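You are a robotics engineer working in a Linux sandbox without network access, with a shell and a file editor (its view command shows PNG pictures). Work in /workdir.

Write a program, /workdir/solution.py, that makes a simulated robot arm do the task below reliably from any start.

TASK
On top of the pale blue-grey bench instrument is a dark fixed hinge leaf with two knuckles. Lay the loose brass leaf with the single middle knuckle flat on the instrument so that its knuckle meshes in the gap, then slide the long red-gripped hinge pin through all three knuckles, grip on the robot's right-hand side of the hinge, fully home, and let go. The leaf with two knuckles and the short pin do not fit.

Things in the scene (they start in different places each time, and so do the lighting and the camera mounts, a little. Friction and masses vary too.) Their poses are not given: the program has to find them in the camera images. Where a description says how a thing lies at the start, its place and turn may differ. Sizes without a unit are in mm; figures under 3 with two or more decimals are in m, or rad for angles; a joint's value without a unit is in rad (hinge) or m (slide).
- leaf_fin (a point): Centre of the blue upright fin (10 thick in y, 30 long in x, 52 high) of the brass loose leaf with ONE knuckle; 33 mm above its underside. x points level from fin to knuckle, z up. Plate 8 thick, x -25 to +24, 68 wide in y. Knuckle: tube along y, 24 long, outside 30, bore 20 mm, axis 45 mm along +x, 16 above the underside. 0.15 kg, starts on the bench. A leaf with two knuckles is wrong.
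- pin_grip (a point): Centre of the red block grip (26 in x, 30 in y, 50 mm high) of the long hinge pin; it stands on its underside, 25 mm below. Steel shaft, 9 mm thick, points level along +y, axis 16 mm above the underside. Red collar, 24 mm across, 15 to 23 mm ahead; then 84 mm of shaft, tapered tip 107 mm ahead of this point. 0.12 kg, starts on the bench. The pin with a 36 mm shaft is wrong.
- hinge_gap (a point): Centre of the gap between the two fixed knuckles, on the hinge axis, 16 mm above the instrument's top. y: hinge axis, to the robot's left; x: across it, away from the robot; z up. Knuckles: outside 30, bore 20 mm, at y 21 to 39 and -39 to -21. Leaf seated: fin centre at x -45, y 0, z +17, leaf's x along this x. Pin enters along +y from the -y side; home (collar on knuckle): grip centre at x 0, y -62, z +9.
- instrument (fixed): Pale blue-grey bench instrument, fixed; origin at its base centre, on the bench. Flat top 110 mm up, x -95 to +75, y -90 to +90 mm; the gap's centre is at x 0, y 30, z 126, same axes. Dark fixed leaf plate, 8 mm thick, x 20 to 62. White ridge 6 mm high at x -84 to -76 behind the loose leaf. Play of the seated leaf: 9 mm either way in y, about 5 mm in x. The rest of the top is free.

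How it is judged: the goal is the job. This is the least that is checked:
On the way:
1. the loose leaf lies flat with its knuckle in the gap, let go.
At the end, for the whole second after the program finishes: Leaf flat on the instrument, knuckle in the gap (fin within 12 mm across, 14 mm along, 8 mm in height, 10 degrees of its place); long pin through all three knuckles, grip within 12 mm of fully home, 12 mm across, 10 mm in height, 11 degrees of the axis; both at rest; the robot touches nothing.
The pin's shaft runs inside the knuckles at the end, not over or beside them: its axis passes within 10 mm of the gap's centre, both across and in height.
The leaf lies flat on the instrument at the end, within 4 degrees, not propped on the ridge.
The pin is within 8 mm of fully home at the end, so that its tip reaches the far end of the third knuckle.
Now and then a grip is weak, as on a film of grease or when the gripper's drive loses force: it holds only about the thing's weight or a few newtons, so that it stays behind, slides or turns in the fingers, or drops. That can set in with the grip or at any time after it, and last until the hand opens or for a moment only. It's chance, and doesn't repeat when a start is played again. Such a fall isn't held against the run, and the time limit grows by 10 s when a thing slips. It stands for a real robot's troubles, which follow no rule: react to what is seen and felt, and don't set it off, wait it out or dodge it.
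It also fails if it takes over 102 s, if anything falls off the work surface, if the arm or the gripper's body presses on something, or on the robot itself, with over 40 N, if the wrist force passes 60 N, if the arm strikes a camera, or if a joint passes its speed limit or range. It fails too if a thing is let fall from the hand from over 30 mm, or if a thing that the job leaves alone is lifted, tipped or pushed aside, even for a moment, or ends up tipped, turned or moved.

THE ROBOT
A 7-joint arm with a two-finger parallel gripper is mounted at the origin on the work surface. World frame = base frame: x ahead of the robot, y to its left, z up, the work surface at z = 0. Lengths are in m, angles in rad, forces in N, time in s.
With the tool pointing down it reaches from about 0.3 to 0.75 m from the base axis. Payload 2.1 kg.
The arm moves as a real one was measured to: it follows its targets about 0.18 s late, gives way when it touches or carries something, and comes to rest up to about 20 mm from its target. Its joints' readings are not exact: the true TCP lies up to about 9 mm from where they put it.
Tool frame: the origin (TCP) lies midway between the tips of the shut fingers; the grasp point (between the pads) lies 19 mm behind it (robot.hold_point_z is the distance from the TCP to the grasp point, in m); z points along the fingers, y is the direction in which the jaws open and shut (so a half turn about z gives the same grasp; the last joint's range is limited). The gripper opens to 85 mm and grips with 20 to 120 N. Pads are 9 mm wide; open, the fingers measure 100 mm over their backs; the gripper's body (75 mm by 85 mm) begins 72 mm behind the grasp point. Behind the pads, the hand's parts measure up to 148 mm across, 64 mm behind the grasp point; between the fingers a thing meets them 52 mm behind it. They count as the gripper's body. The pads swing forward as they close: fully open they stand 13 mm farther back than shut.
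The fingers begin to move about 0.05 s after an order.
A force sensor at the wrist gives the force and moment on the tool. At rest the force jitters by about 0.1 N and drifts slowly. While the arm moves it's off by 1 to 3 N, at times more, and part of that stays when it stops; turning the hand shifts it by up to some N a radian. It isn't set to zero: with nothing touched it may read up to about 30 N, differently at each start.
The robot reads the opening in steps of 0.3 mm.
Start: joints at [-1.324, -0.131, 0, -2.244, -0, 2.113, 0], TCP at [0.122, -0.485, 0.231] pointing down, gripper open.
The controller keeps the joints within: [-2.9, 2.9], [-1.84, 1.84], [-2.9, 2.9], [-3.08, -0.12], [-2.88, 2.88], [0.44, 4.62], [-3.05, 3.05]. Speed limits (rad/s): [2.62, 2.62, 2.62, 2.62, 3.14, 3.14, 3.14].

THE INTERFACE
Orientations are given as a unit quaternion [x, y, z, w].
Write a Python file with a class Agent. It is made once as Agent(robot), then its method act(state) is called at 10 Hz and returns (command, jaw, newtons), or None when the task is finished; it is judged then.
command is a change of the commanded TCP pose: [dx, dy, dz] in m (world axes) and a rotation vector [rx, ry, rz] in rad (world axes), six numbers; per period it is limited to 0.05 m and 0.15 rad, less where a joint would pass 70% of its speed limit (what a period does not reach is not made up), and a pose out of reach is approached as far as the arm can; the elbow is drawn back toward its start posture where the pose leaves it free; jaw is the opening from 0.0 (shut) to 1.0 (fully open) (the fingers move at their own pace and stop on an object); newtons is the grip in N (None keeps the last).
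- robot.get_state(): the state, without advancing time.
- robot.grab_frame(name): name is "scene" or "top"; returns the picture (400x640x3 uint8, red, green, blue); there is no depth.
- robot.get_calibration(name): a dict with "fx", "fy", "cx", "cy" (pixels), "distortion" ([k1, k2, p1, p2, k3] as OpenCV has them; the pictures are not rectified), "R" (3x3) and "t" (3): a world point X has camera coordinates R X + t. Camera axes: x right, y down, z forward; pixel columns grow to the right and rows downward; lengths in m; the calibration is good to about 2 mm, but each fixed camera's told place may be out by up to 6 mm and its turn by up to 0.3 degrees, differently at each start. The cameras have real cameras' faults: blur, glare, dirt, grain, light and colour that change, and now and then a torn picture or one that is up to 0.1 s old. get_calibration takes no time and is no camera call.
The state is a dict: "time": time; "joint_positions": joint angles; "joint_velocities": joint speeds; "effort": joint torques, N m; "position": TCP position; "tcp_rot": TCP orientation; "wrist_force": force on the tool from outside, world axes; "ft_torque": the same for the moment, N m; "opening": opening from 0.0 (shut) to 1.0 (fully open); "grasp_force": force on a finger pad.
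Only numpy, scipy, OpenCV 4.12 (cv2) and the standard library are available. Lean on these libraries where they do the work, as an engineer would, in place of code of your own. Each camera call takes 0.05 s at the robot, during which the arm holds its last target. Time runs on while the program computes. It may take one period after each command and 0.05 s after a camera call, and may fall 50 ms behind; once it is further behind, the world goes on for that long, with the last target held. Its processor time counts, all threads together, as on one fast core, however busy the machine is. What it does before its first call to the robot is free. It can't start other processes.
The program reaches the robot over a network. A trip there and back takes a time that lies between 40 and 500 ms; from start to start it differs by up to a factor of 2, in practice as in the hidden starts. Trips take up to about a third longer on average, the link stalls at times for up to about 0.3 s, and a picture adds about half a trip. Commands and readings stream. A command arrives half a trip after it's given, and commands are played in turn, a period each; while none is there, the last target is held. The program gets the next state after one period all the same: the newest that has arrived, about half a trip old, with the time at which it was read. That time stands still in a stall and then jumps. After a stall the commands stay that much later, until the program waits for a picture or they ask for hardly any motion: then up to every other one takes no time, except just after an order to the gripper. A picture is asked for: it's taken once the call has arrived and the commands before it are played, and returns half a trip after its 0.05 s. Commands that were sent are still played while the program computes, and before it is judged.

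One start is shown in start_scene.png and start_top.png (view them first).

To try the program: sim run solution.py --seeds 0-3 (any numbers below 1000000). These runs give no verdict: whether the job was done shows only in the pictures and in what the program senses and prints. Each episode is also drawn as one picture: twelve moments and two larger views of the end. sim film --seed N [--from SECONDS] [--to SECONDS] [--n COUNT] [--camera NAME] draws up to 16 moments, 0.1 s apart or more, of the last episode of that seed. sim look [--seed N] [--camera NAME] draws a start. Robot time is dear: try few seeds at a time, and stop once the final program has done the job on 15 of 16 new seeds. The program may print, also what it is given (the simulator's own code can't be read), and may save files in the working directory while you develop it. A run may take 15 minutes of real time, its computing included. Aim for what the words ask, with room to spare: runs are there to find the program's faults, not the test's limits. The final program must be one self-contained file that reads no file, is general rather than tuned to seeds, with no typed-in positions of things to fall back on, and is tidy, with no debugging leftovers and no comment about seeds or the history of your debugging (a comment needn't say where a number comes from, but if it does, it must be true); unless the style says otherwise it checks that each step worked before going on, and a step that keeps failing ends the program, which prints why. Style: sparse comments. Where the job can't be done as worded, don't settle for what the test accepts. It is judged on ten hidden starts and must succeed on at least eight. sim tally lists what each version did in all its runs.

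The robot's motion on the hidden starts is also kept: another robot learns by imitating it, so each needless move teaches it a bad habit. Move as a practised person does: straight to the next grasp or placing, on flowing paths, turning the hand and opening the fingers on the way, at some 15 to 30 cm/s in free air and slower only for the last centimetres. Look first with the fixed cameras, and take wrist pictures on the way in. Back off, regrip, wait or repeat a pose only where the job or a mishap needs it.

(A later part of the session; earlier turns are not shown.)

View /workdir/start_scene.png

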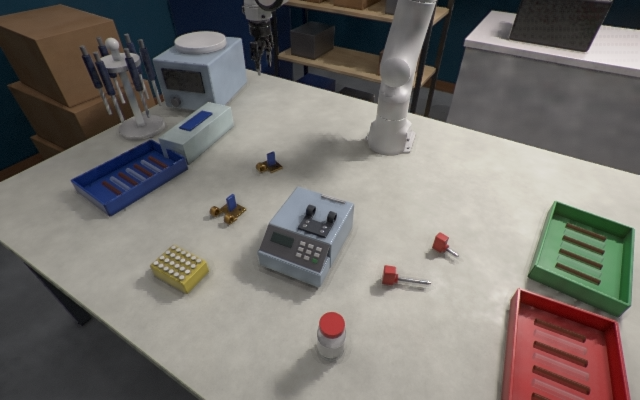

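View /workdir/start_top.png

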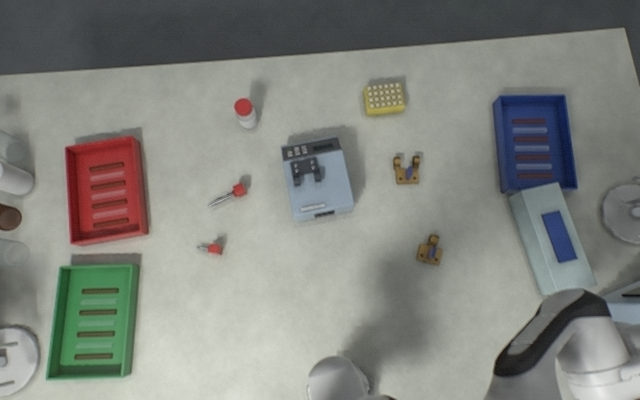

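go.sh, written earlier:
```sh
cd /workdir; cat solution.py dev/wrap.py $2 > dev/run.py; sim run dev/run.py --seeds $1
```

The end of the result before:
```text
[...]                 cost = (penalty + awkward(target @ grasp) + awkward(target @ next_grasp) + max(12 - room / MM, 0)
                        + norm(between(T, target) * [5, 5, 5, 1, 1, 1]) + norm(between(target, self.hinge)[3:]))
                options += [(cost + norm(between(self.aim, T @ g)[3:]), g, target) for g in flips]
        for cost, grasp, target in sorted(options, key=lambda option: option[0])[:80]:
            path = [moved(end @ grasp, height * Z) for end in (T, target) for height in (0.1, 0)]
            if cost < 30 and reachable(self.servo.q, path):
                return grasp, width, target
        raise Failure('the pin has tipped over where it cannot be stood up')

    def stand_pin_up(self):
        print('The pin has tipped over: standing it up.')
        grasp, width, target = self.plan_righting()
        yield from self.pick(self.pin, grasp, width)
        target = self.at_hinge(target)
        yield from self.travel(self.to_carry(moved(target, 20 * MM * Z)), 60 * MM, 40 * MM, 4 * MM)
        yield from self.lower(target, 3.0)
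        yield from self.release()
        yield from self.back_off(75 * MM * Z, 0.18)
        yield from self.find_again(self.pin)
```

```bash
cd /workdir/dev && cat > /tmp/p.py <<'E'
from ed import *
rep("""    def lay_leaf(self):
""","""    def lay_leaf(self):
        if self.threaded(self.pin.pose):
            raise Failure('the leaf is out of place and the pin is already in the hinge')
""")
rep("Lower the part onto the instrument at T; how far","Lower the part onto its support at T; how far")
rep('''"""Follow legs until something pushes back; True if it did."""''','''"""Follow legs until something pushes back."""''')
rep("""        touched = touching()
        if touched:
            self.yield_to_contact()
            yield self.step(self.aim)
        return touched
""","""        if touching():
            self.yield_to_contact()
            yield self.step(self.aim)
""")
save()
E
PYTHONPATH=. python3 /tmp/p.py; cd ..; sim run solution.py --seeds 100-103
```

```text
seed 100: ran (33.98 s, 0.47 s of it while the program computed)
  peaks (forces smoothed over 0.04 s; joint_speed as a share of its limit): {'wrist_N': 10.97, 'joint_speed': 0.38}
  printed:
    The grip on the pin is weak: gripping again.
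    The pin stopped 70 mm short: easing back.
    The pin stopped 71 mm short: easing back.
    The pin stopped 77 mm short: easing back.
    Done. Across and along the hinge, the leaf is [2.2 0.2] mm and the pin [4.1 1. ] mm off.
seed 101: ran (26.32 s, 0.72 s of it while the program computed)
  peaks (forces smoothed over 0.04 s; joint_speed as a share of its limit): {'wrist_N': 7.04, 'joint_speed': 0.24}
  printed:
    Done. Across and along the hinge, the leaf is [2.6 0.5] mm and the pin [2.3 0.4] mm off.
seed 102: ran (27.67 s, 0.78 s of it while the program computed)
  peaks (forces smoothed over 0.04 s; joint_speed as a share of its limit): {'wrist_N': 5.49, 'joint_speed': 0.35}
  printed:
    The grip on the pin is weak: gripping again.
    The grip on the pin is weak: gripping again.
    Done. Across and along the hinge, the leaf is [3.6 0.8] mm and the pin [1.7 0.2] mm off.
seed 103: ran (24.73 s, 0.51 s of it while the program computed)
  peaks (forces smoothed over 0.04 s; joint_speed as a share of its limit): {'wrist_N': 7.81, 'joint_speed': 0.26}
  printed:
    Done. Across and along the hinge, the leaf is [ 1.8 -0.4] mm and the pin [3.2 0.7] mm off.
seed 100 drawn, picture: /workdir/pics/film_51_100.png
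seed 101 drawn, picture: /workdir/pics/film_51_101.png
seed 102 drawn, picture: /workdir/pics/film_51_102.png
seed 103 drawn, picture: /workdir/pics/film_51_103.png
4 run
```

View /workdir/pics/film_51_100.png

```bash
cd /workdir; sim film --seed 100 --from 18.5 --to 30 --n 16 --camera scene
```

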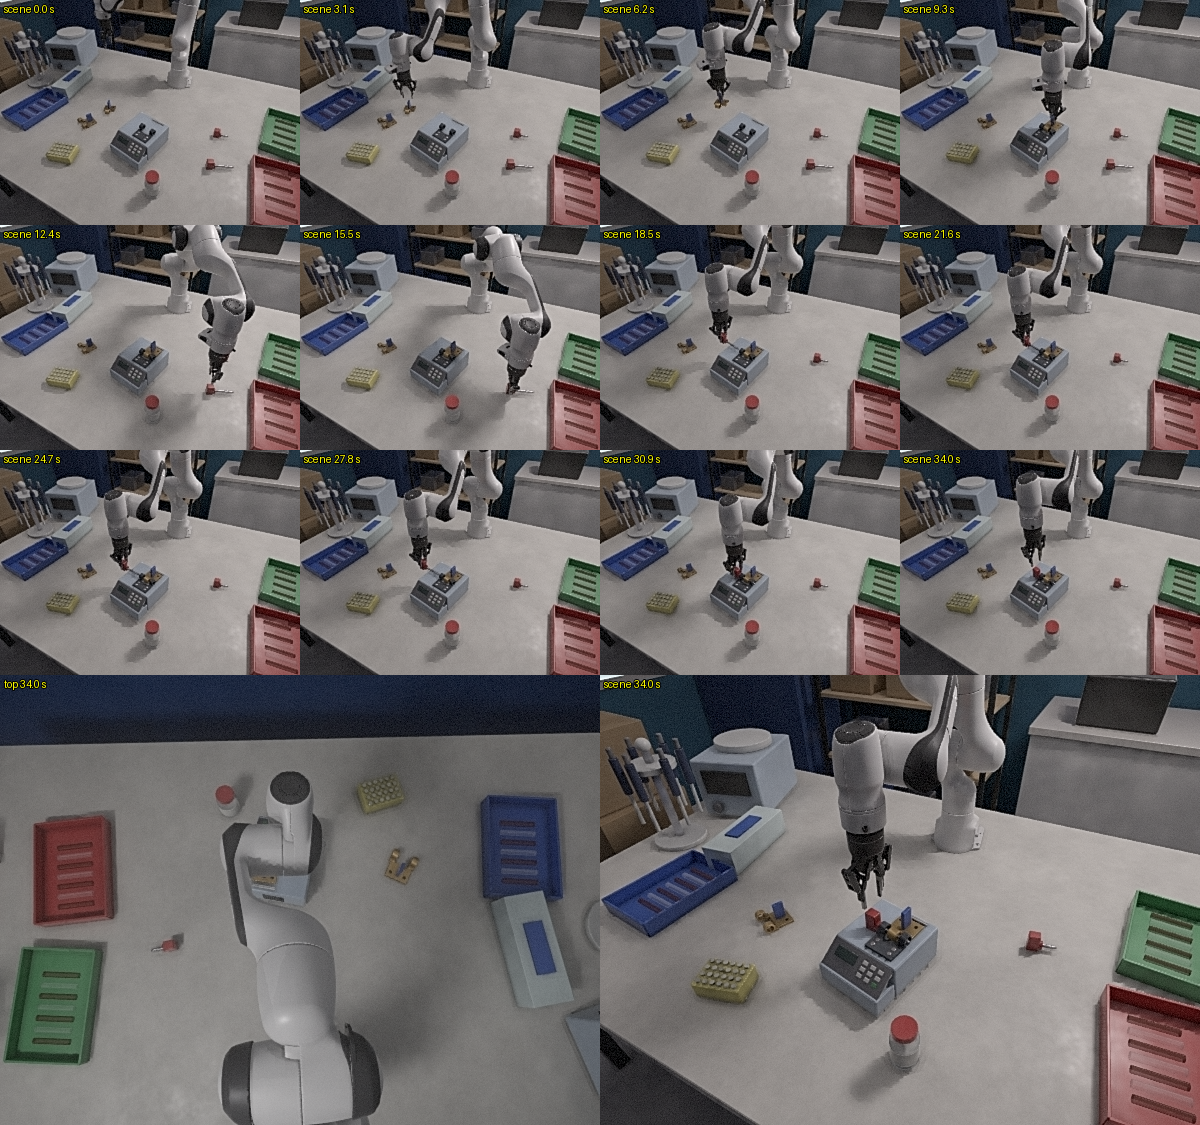

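```text
picture: /workdir/pics/part_2_100.png
```

```bash
cd /workdir/dev && cat > /tmp/p.py <<'E'
from ed import *
rep("tilt = np.interp(y, [-125 * MM, -80 * MM], [np.radians(1.6), np.radians(0.4)])","tilt = np.radians(np.interp(y, [-126 * MM, -90 * MM], [3.8, 0.6]))")
rep("stages = [(first, 0.02), (-135 * MM, 0.035), (-80 * MM, 0.06), (HOME[1] + 24 * MM, 0.035)]","stages = [(first, 0.02), (-126 * MM, 0.04), (-90 * MM, 0.06), (-78 * MM, 0.06), (HOME[1] + 24 * MM, 0.035)]")
rep("(mm(0, 0, 0), mm(0, 0, 2), mm(-4, 0, -2), mm(4, 0, 3))","(mm(0, 0, 0), mm(3, 0, 4), mm(-3, 0, -4), mm(-4, 0, 3))")
rep("""        off = self.at_hinge(self.carried())[:3, 3] - HOME
        return off[1] > -84 * MM and (abs(off[0]) > 8 * MM or off[2] > 9 * MM)
""","""        x, y, z = apply(self.at_hinge(self.carried()), PIN_TIP)
        return y > KNUCKLES[0][1] and (abs(x) > 10 * MM or z > 11 * MM)
""")
rep("abs(off[2]) < 9 * MM and -86","abs(off[2]) < 13 * MM and -86")
save()
E
PYTHONPATH=. python3 /tmp/p.py
python3 - <<'E'
s=open('/workdir/dev/wrap.py').read()
s=s.replace("_Base=Agent","""_Base=Agent
_last={}
_ps=Patch.score
def _score(p): _last['p']=p;return _ps(p)
Patch.score=_score
_su=Belief.surprise
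_up=Belief.update
def _update(b,H,r,N):
    if len(r)>1:_last['d']=(r,N,_su(b,H,r,N))
    _up(b,H,r,N)
Belief.update=_update""")
s=s.replace("p=s.patch","p=_last['p']").replace("s.dbg=None","_last['d']=None").replace("s.dbg","_last['d']")
s=s.replace(",[(round(float(m),2),(s.at_hinge(U)[:3,3]*1e3).round().tolist(),U[2,:3].round(1).tolist()) for m,U in s.found]",",_fmt(s.at_hinge(part.pose))")
open('/workdir/dev/wrap.py','w').write(s)
E
cd ..; bash dev/go.sh 100 | cut -c1-200
```

```text
seed 100: ran (24.32 s, 0.62 s of it while the program computed)
  peaks (forces smoothed over 0.04 s; joint_speed as a share of its limit): {'wrist_N': 5.91, 'joint_speed': 0.38}
  printed:
    4.7 fit m0.96 hue0.33 dpart [ 1.8 -2.7  0.6  2.5] dhand [-0.  -3.3  2.9] at [ -87.8 -380.1  -92.6   -0.     0.    34.8] 0.04s
        res [-3.3 -0.1 -2.5 -3.3  2.9] sd [1.  1.  1.6 1.1 1.2] surprise 1.4 cl 0.0 -> [ -88.  -379.9  -92.6   -0.1   -0.1   33.8] h [-1.7 -0.  -8.3] [ 0.   0.  -1.5]
    8.2 fit m0.95 hue0.39 dpart [ 1.4 -1.5 -0.7  1.5] dhand [ 0.5 -0.4 -0.2] at [-40.6  -0.5  54.2  -0.    0.9   0.9] 0.07s
        res [-1.8 -1.2 -1.2 -0.9 -0.5 -0.4] sd [0.7 0.7 1.5 1.4 1.1 1.1] surprise 0.8 cl 0.0 -> [-40.6  -0.3  54.3  -0.1   0.8   0.5] h [-0.2  0.  -8.3] [ 0.  -1.1 -2.1]
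    9.7 touch 1.4 [-44.6   0.5  18.4  -0.   -0.1  -0.1] h [-0.2  0.  -8.3] [ 0.  -1.1 -2.1] e [-6.3 -3.  -0.9  1.  10.8 -3.5]
    10.3 fit m0.95 hue0.35 dpart [ 0.2 -0.3  0.   0.3] dhand [ 0.   0.4 -0.2] at [-45.3  -0.5  17.    0.    0.    0.1] 0.04s
    13.8 fit m0.89 hue0.25 dpart [ 0.5  0.5 -0.4  0. ] dhand [-0.1 -0.7  0.1] at [ -75.4  293.7 -101.7   -0.     0.1   34.1] 0.02s
        res [ 0.5 -0.6 -1.4 -0.7  0.1] sd [1.1 1.1 0.7 1.1 1.3] surprise 0.9 cl 0.0 -> [ -76.4  293.5 -103.     0.1    0.2   34.2] h [ -0.8  -0.  -11.1] [-0.  -0.2 -1.3]
    17.6 fit m0.95 hue0.52 dpart [-2.5 -1.9  3.8  0. ] dhand [ 0.1 -0.2  0. ] at [  -2.8 -158.9   19.9   -4.     0.1   -1.9] 0.12s
        res [-1.2  4.9  2.4 -0.2 -0. ] sd [0.9 0.9 0.7 1.1 1.1] surprise 2.0 cl 0.0 -> [  -0.6 -156.6   22.3   -5.2    0.1   -1.2] h [ -0.2  -0.1 -18.7] [-0.   1.1 -0.1]
    20.7 short -1.0 [  1.7 -61.   13.9  -0.7  -0.5  -0. ] h [ -0.2  -0.1 -18.7] [-0.   1.1 -0.1] e [-6.5 -2.9 -0.8  2.6 11.3 -3.7]
    22.6 fit m0.93 hue0.42 dpart [-0.   0.3  0.   0. ] dhand [ 0.2  0.  -0.2] at [  1.6 -60.8   9.    0.    0.   -0. ] 0.05s
    22.9 fit m0.94 hue0.36 dpart [0.2 0.2 0.  0.4] dhand [ 0.3 -0.  -0.3] at [-45.2  -0.3  17.    0.    0.    0.6] 0.10s
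    Done. Across and along the hinge, the leaf is [-0.2 -0.3] mm and the pin [1.6 1.2] mm off.
    log 316
seed 100 drawn, picture: /workdir/pics/film_52_100.png
1 run
```

```bash
cd /workdir/dev && export OMP_NUM_THREADS=1 && python3 - <<'E'
import pickle,numpy as np,cv2
np.set_printoptions(suppress=True,precision=1,linewidth=200)
from replay import unopp
for k in (316,):
  d=pickle.load(open('/workdir/log/r%d.pkl'%k,'rb'));H=np.linalg.inv(d['hinge'])
  for l in d['log']:
    if 'slide_in' in l['w']: print('%.1f'%l['st']['time'],(H@l['hand'])[:3,3]*1e3,(H@l['aim'])[:3,3]*1e3,H[:3,:3]@l['F'],l['trim'][:3]*1e3)
T=[]
for k in (316,15300,17878):
  d=pickle.load(open('/workdir/log/r%d.pkl'%k,'rb'))
  F=d['fits'];i=[j for j,f in enumerate(F)]
  sel={316:[3,4],15300:[3,4],17878:[len(F)-4,len(F)-3]}[k]
  for j in sel:
    im,dr,tr=F[j];x=np.hstack([unopp(im),unopp(dr)]);c=np.zeros((90,160,3),np.uint8);x=x[-90:,:160];c[:len(x),:x.shape[1]]=x;T.append(c)
cv2.imwrite('../pics/r2.png',cv2.resize(np.vstack([np.hstack(T[i:i+2]) for i in range(0,6,2)]),None,fx=5.5,fy=5.5,interpolation=cv2.INTER_CUBIC))
E
```

View /workdir/pics/r2.png

```text
17.3 [  -0.8 -158.1    3.7] [  -0.3 -157.6    3.7] [0. 0. 0.] [-0.2  1.8  0.1]
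17.8 [  -0.6 -158.1    3.6] [  -0.3 -157.3    3.3] [-0.1 -0.   0.1] [-0.2  1.8  0.1]
17.9 [  -0.6 -158.     3.6] [  -0.3 -156.6    2.5] [-0.1 -0.1  0. ] [-0.1  1.8  0.1]
18.0 [  -0.6 -157.8    3.6] [  -0.3 -155.7    1.4] [-0.2 -0.1  0.3] [-0.1  1.8  0.1]
18.1 [  -0.6 -157.4    3.4] [  -0.3 -154.3    0.1] [-0.3  0.3  0.2] [-0.1  1.8  0.1]
18.2 [  -0.6 -156.8    2.9] [  -0.3 -152.4   -1.1] [0.1 0.1 0. ] [-0.1  1.8  0.1]
18.3 [  -0.7 -155.9    2.1] [  -0.3 -149.9   -1.9] [-0.3 -0.4 -0.1] [-0.1  1.7  0.1]
18.4 [  -0.9 -154.3    1. ] [  -0.3 -146.7   -2.4] [-0.2 -0.4 -0.1] [-0.1  1.7  0.1]
18.5 [  -1.1 -152.4   -0.3] [  -0.3 -143.    -2.5] [-0.4 -0.6 -0.7] [-0.1  1.7  0.1]
18.6 [  -1.1 -150.4   -1.3] [  -0.3 -139.    -2.6] [-0.  -0.6 -0.3] [0.  1.7 0.1]
18.7 [  -1.2 -147.6   -2. ] [  -0.3 -135.    -2.6] [ 0.  -0.5  0.2] [0.1 1.7 0.1]
18.8 [  -1.6 -144.3   -2.4] [  -0.3 -130.7   -2.7] [-0.5 -0.3 -0. ] [0.3 1.7 0.1]
18.9 [  -1.9 -140.7   -2.6] [  -0.3 -126.1   -3. ] [-0.6 -0.3 -0.1] [0.5 1.7 0.1]
19.0 [  -1.5 -136.6   -2.4] [  -0.3 -121.    -3.6] [-0.4 -0.1  0.4] [0.6 1.7 0.1]
19.1 [  -1.1 -132.1   -2.4] [  -0.3 -115.4   -4.4] [-0.1 -0.2  0. ] [0.7 1.7 0.1]
19.2 [  -0.8 -126.9   -2.6] [  -0.3 -109.6   -5.3] [-0.   0.2 -0.4] [0.7 1.7 0.1]
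19.3 [  -0.8 -121.7   -3.1] [  -0.3 -103.7   -6.3] [-0.3 -0.5 -0.1] [0.7 1.7 0.1]
19.4 [  -0.9 -116.2   -3.8] [ -0.3 -97.8  -7.1] [ 0.2  0.2 -0.3] [0.7 1.7 0.1]
19.5 [  -0.8 -110.2   -4.4] [ -0.3 -91.9  -7.8] [ 0.5 -0.6  0.5] [0.7 1.7 0. ]
19.6 [  -0.4 -104.5   -4.5] [ -0.3 -86.2  -8.3] [ 0.2 -0.6 -0.2] [ 0.7  1.7 -0.1]
19.7 [ -0.1 -98.5  -4.7] [ -0.3 -80.9  -8.5] [-0.3 -0.3  1. ] [ 0.7  1.7 -0.4]
19.8 [  0.1 -93.5  -4.8] [ -0.3 -76.3  -8.5] [ 0.  -0.5  1.6] [ 0.7  1.7 -0.7]
19.9 [  0.3 -88.3  -4.8] [ -0.3 -72.3  -8.5] [-0.2 -1.1  2.1] [ 0.7  1.7 -1.1]
20.0 [  0.4 -83.5  -4.8] [ -0.3 -68.6  -8.5] [ 0.1 -0.9  2.6] [ 0.7  1.7 -1.6]
20.1 [  0.6 -79.1  -4.7] [ -0.3 -65.1  -8.5] [ 0.1 -0.3  2.4] [ 0.6  1.7 -2.1]
20.2 [  0.9 -75.   -4.7] [ -0.3 -61.6  -8.5] [-0.7 -0.7  2. ] [ 0.5  1.7 -2.6]
20.3 [  1.1 -71.2  -4.7] [ -0.3 -58.1  -8.5] [ 0.1 -0.6  2.6] [ 0.3  1.7 -3.2]
20.4 [  1.3 -67.6  -4.7] [ -0.3 -54.6  -8.5] [ 0.1 -0.9  3. ] [ 0.2  1.7 -3.8]
20.5 [  1.5 -64.1  -4.7] [ -0.3 -51.1  -8.5] [-0.4 -1.3  3.3] [ 0.2  1.7 -3.8]
20.6 [  1.8 -61.   -4.7] [  1.8 -61.   -4.7] [-1.1 -6.6  5.5] [ 0.2  1.7 -3.8]
```

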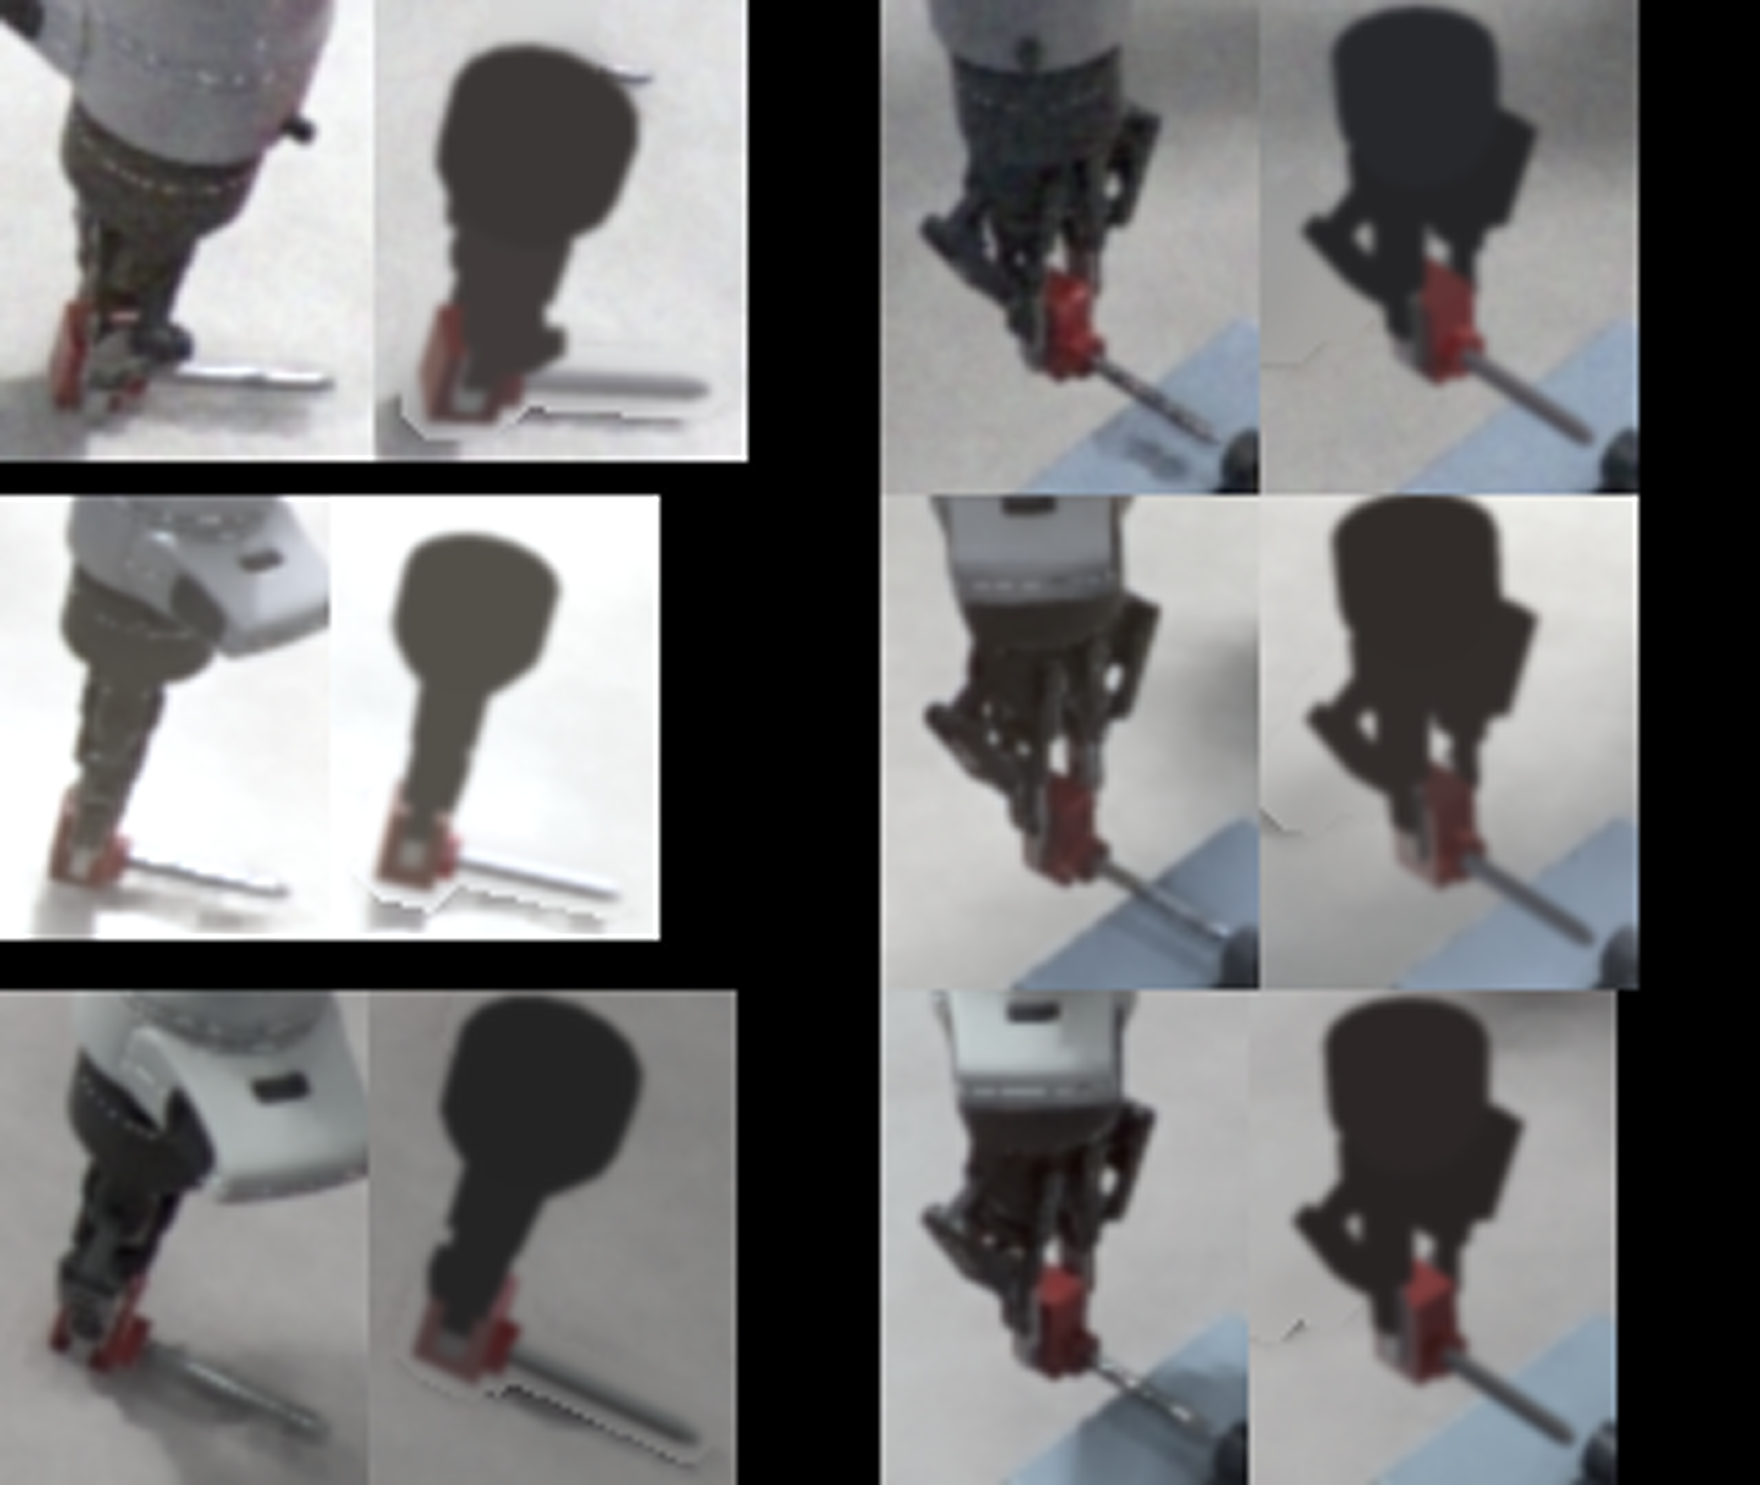

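```bash
cd /workdir/dev && export OMP_NUM_THREADS=1 && cat > bias.py <<'E'
# hinge-view fit vs. the pose implied by the final picture
from replay import *
tiles=[];D=[]
for k in sys.argv[1:]:
    d,a=start(k);L=d['log'];P=d['pics'];a.leaf.pose=a.hinge@pose(SEAT)
    idx=[i for i,p in enumerate(P) if p[3] and 'fit_pin' in L[p[3]-1]['w'] and 'bring' in L[p[3]-1]['w']]
    if not idx: continue
    i=idx[-1];end=[j for j,p in enumerate(P) if j>i and 'back_off' in L[p[3]-1]['w']]
    if not end: continue
    rel=[n for n,l in enumerate(L) if 'release' in l['w'] and 'fit_pin' in l['w'] and n>P[i][3]][0]
    a.robot.i=end[0];a.pin.pose=a.hinge@pose(HOME);a.see_at_rest(a.pin);a.robot.i=end[0];a.see_at_rest(a.pin)
    Fz=L[rel-3]['F'][2]
    hr=kinematics(L[rel-1]['st']['joint_positions'])[0];a.state=L[rel-1]['st'];hr=a.hand()
    fin=a.pin.pose[:3,3];inh=(inv(hr)@np.r_[fin,1])[:3]
    a.robot.i=i;v=a.look('scene',a.pin);h=a.hand()
    R=a.hinge[:3,:3]@turn(-np.radians(3.8 if k=='316' else 1.6)*X)
    B=pose(apply(h,inh),R);ac=v.camera.across(B[:3,3]);ac=ac*np.sign([ac[0,1],ac[1,2]])[:,None]
    D.append((k,a,v,B,ac,Fz,P[i][1]))
pickle.dump([(k,a.state,a.hinge,v.camera.__dict__,v.image,v.backdrop,[( [WRONG_LEAF,PIN_GRIP,LEAF].index(s),T) for s,T in v.scenery],B,ac,Fz,f) for k,a,v,B,ac,Fz,f in D],open('../data/bias.pkl','wb'))
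for k,a,v,B,ac,Fz,f in D:
    o=[]
    for sh in (PIN,PIN_GRIP):
      for s0 in (0,-3*MM):
        S,_=true_up_shaft(v,moved(B,s0*ac[1]),a.hand()[:3,2]);m,U,h2,C=a.fit_with_hand(v,sh,S,shifts(v.camera.across(B[:3,3])));o.append(ac@(U-B)[:3,3]*1e3)
    print(k,'Fz %.1f'%Fz,*o,'hand',ac@(h2-a.hand())[:3,3]*1e3,'ang',np.degrees(between(B,S)[5]).round(1))
    u,w=v.camera.project(apply(B,mm(0,45,0)))[0].astype(int);im=cv2.resize(f[w-22:w+18,u-24:u+24,::-1],None,fx=10,fy=10,interpolation=cv2.INTER_CUBIC)
    for p in v.camera.project(apply(B,[mm(0,y,-9) for y in(23,60,107)]+[mm(x,y,z) for x in(-13,13) for y in(-15,15) for z in(-25,25)])): cv2.circle(im,tuple(((p-(u-24,w-22)+.5)*10).astype(int)),2,(0,255,0),-1)
    cv2.putText(im,k,(3,15),0,.6,(0,255,255),1);tiles.append(im)
while len(tiles)%4:tiles.append(0*tiles[0])
cv2.imwrite('../pics/r.png',np.vstack([np.hstack(tiles[i:i+4]) for i in range(0,len(tiles),4)]))
E
python3 bias.py 316 9462 17878 29905 5961 18618 33687 13865 5605 4740 56685 17681 22924 58974 38205 28043
```

View /workdir/pics/r.png

```text
316 Fz 3.0 [-1.   3.6] [-1.6  3.1] [-1.3  3.7] [-1.5  3.6] hand [-4.   2.3] ang -1.6
9462 Fz -0.6 [-1.6  1. ] [-2.9 -2.6] [-1.3  3. ] [-1.7  2.8] hand [-3.6  1. ] ang 2.8
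17878 Fz -0.7 [-1.3  2.6] [-1.8  2.3] [-0.6  2.5] [-0.8  2.6] hand [ 3.3 -3.4] ang -2.4
29905 Fz 0.4 [-0.6  2.5] [-1.6  2. ] [0.7 2.6] [-0.3  2. ] hand [ 1.5 -2.9] ang -1.2
5961 Fz 0.8 [-1.8  3. ] [-2.8  2.4] [-1.4  3.7] [-1.6  3.4] hand [-2.1 -0.9] ang -1.2
18618 Fz -0.0 [-3.8  2.9] [-4.4  1.3] [-2.7  4.1] [-3.9  3.2] hand [-2.2 -3.1] ang -0.8
33687 Fz -0.3 [-0.2  3.2] [-0.2  2.8] [-0.5  4. ] [-0.7  3.5] hand [ 1.4 -2.1] ang 0.4
13865 Fz -0.0 [-0.4  2.9] [-0.7  2.4] [-0.6  3.4] [-0.8  3.2] hand [ 0.5 -1.3] ang 0.0
5605 Fz -0.6 [-0.9  3. ] [-1.2  2.7] [-1.9  2.4] [-2.1  2.5] hand [-0.7  1.8] ang 0.0
4740 Fz 0.2 [-1.2  1.4] [-1.6  1. ] [-0.7  1.9] [-0.8  1.5] hand [ 3.9 -0.8] ang -2.8
56685 Fz 0.1 [-1.2  2.7] [-1.3  2.6] [-1.4  3.4] [-1.5  3.4] hand [ 0.6 -3.4] ang -1.2
17681 Fz -0.2 [-2.6  1.4] [-2.6  0.9] [-3.2  1.6] [-3.2  1.3] hand [-3.1 -1.2] ang 0.8
22924 Fz 0.1 [-1.3  3.3] [-1.3  2.8] [-1.2  3.2] [-1.4  3. ] hand [1.5 0.6] ang -2.4
58974 Fz 0.5 [-1.5  2.3] [-1.6  2.2] [-1.6  2.5] [-1.7  2.3] hand [-1.1 -2.6] ang 0.8
28043 Fz 0.1 [-0.6  0.5] [-1.3  0.3] [-0.5  0.7] [-1.   0.6] hand [0.9 0.1] ang 0.4
```

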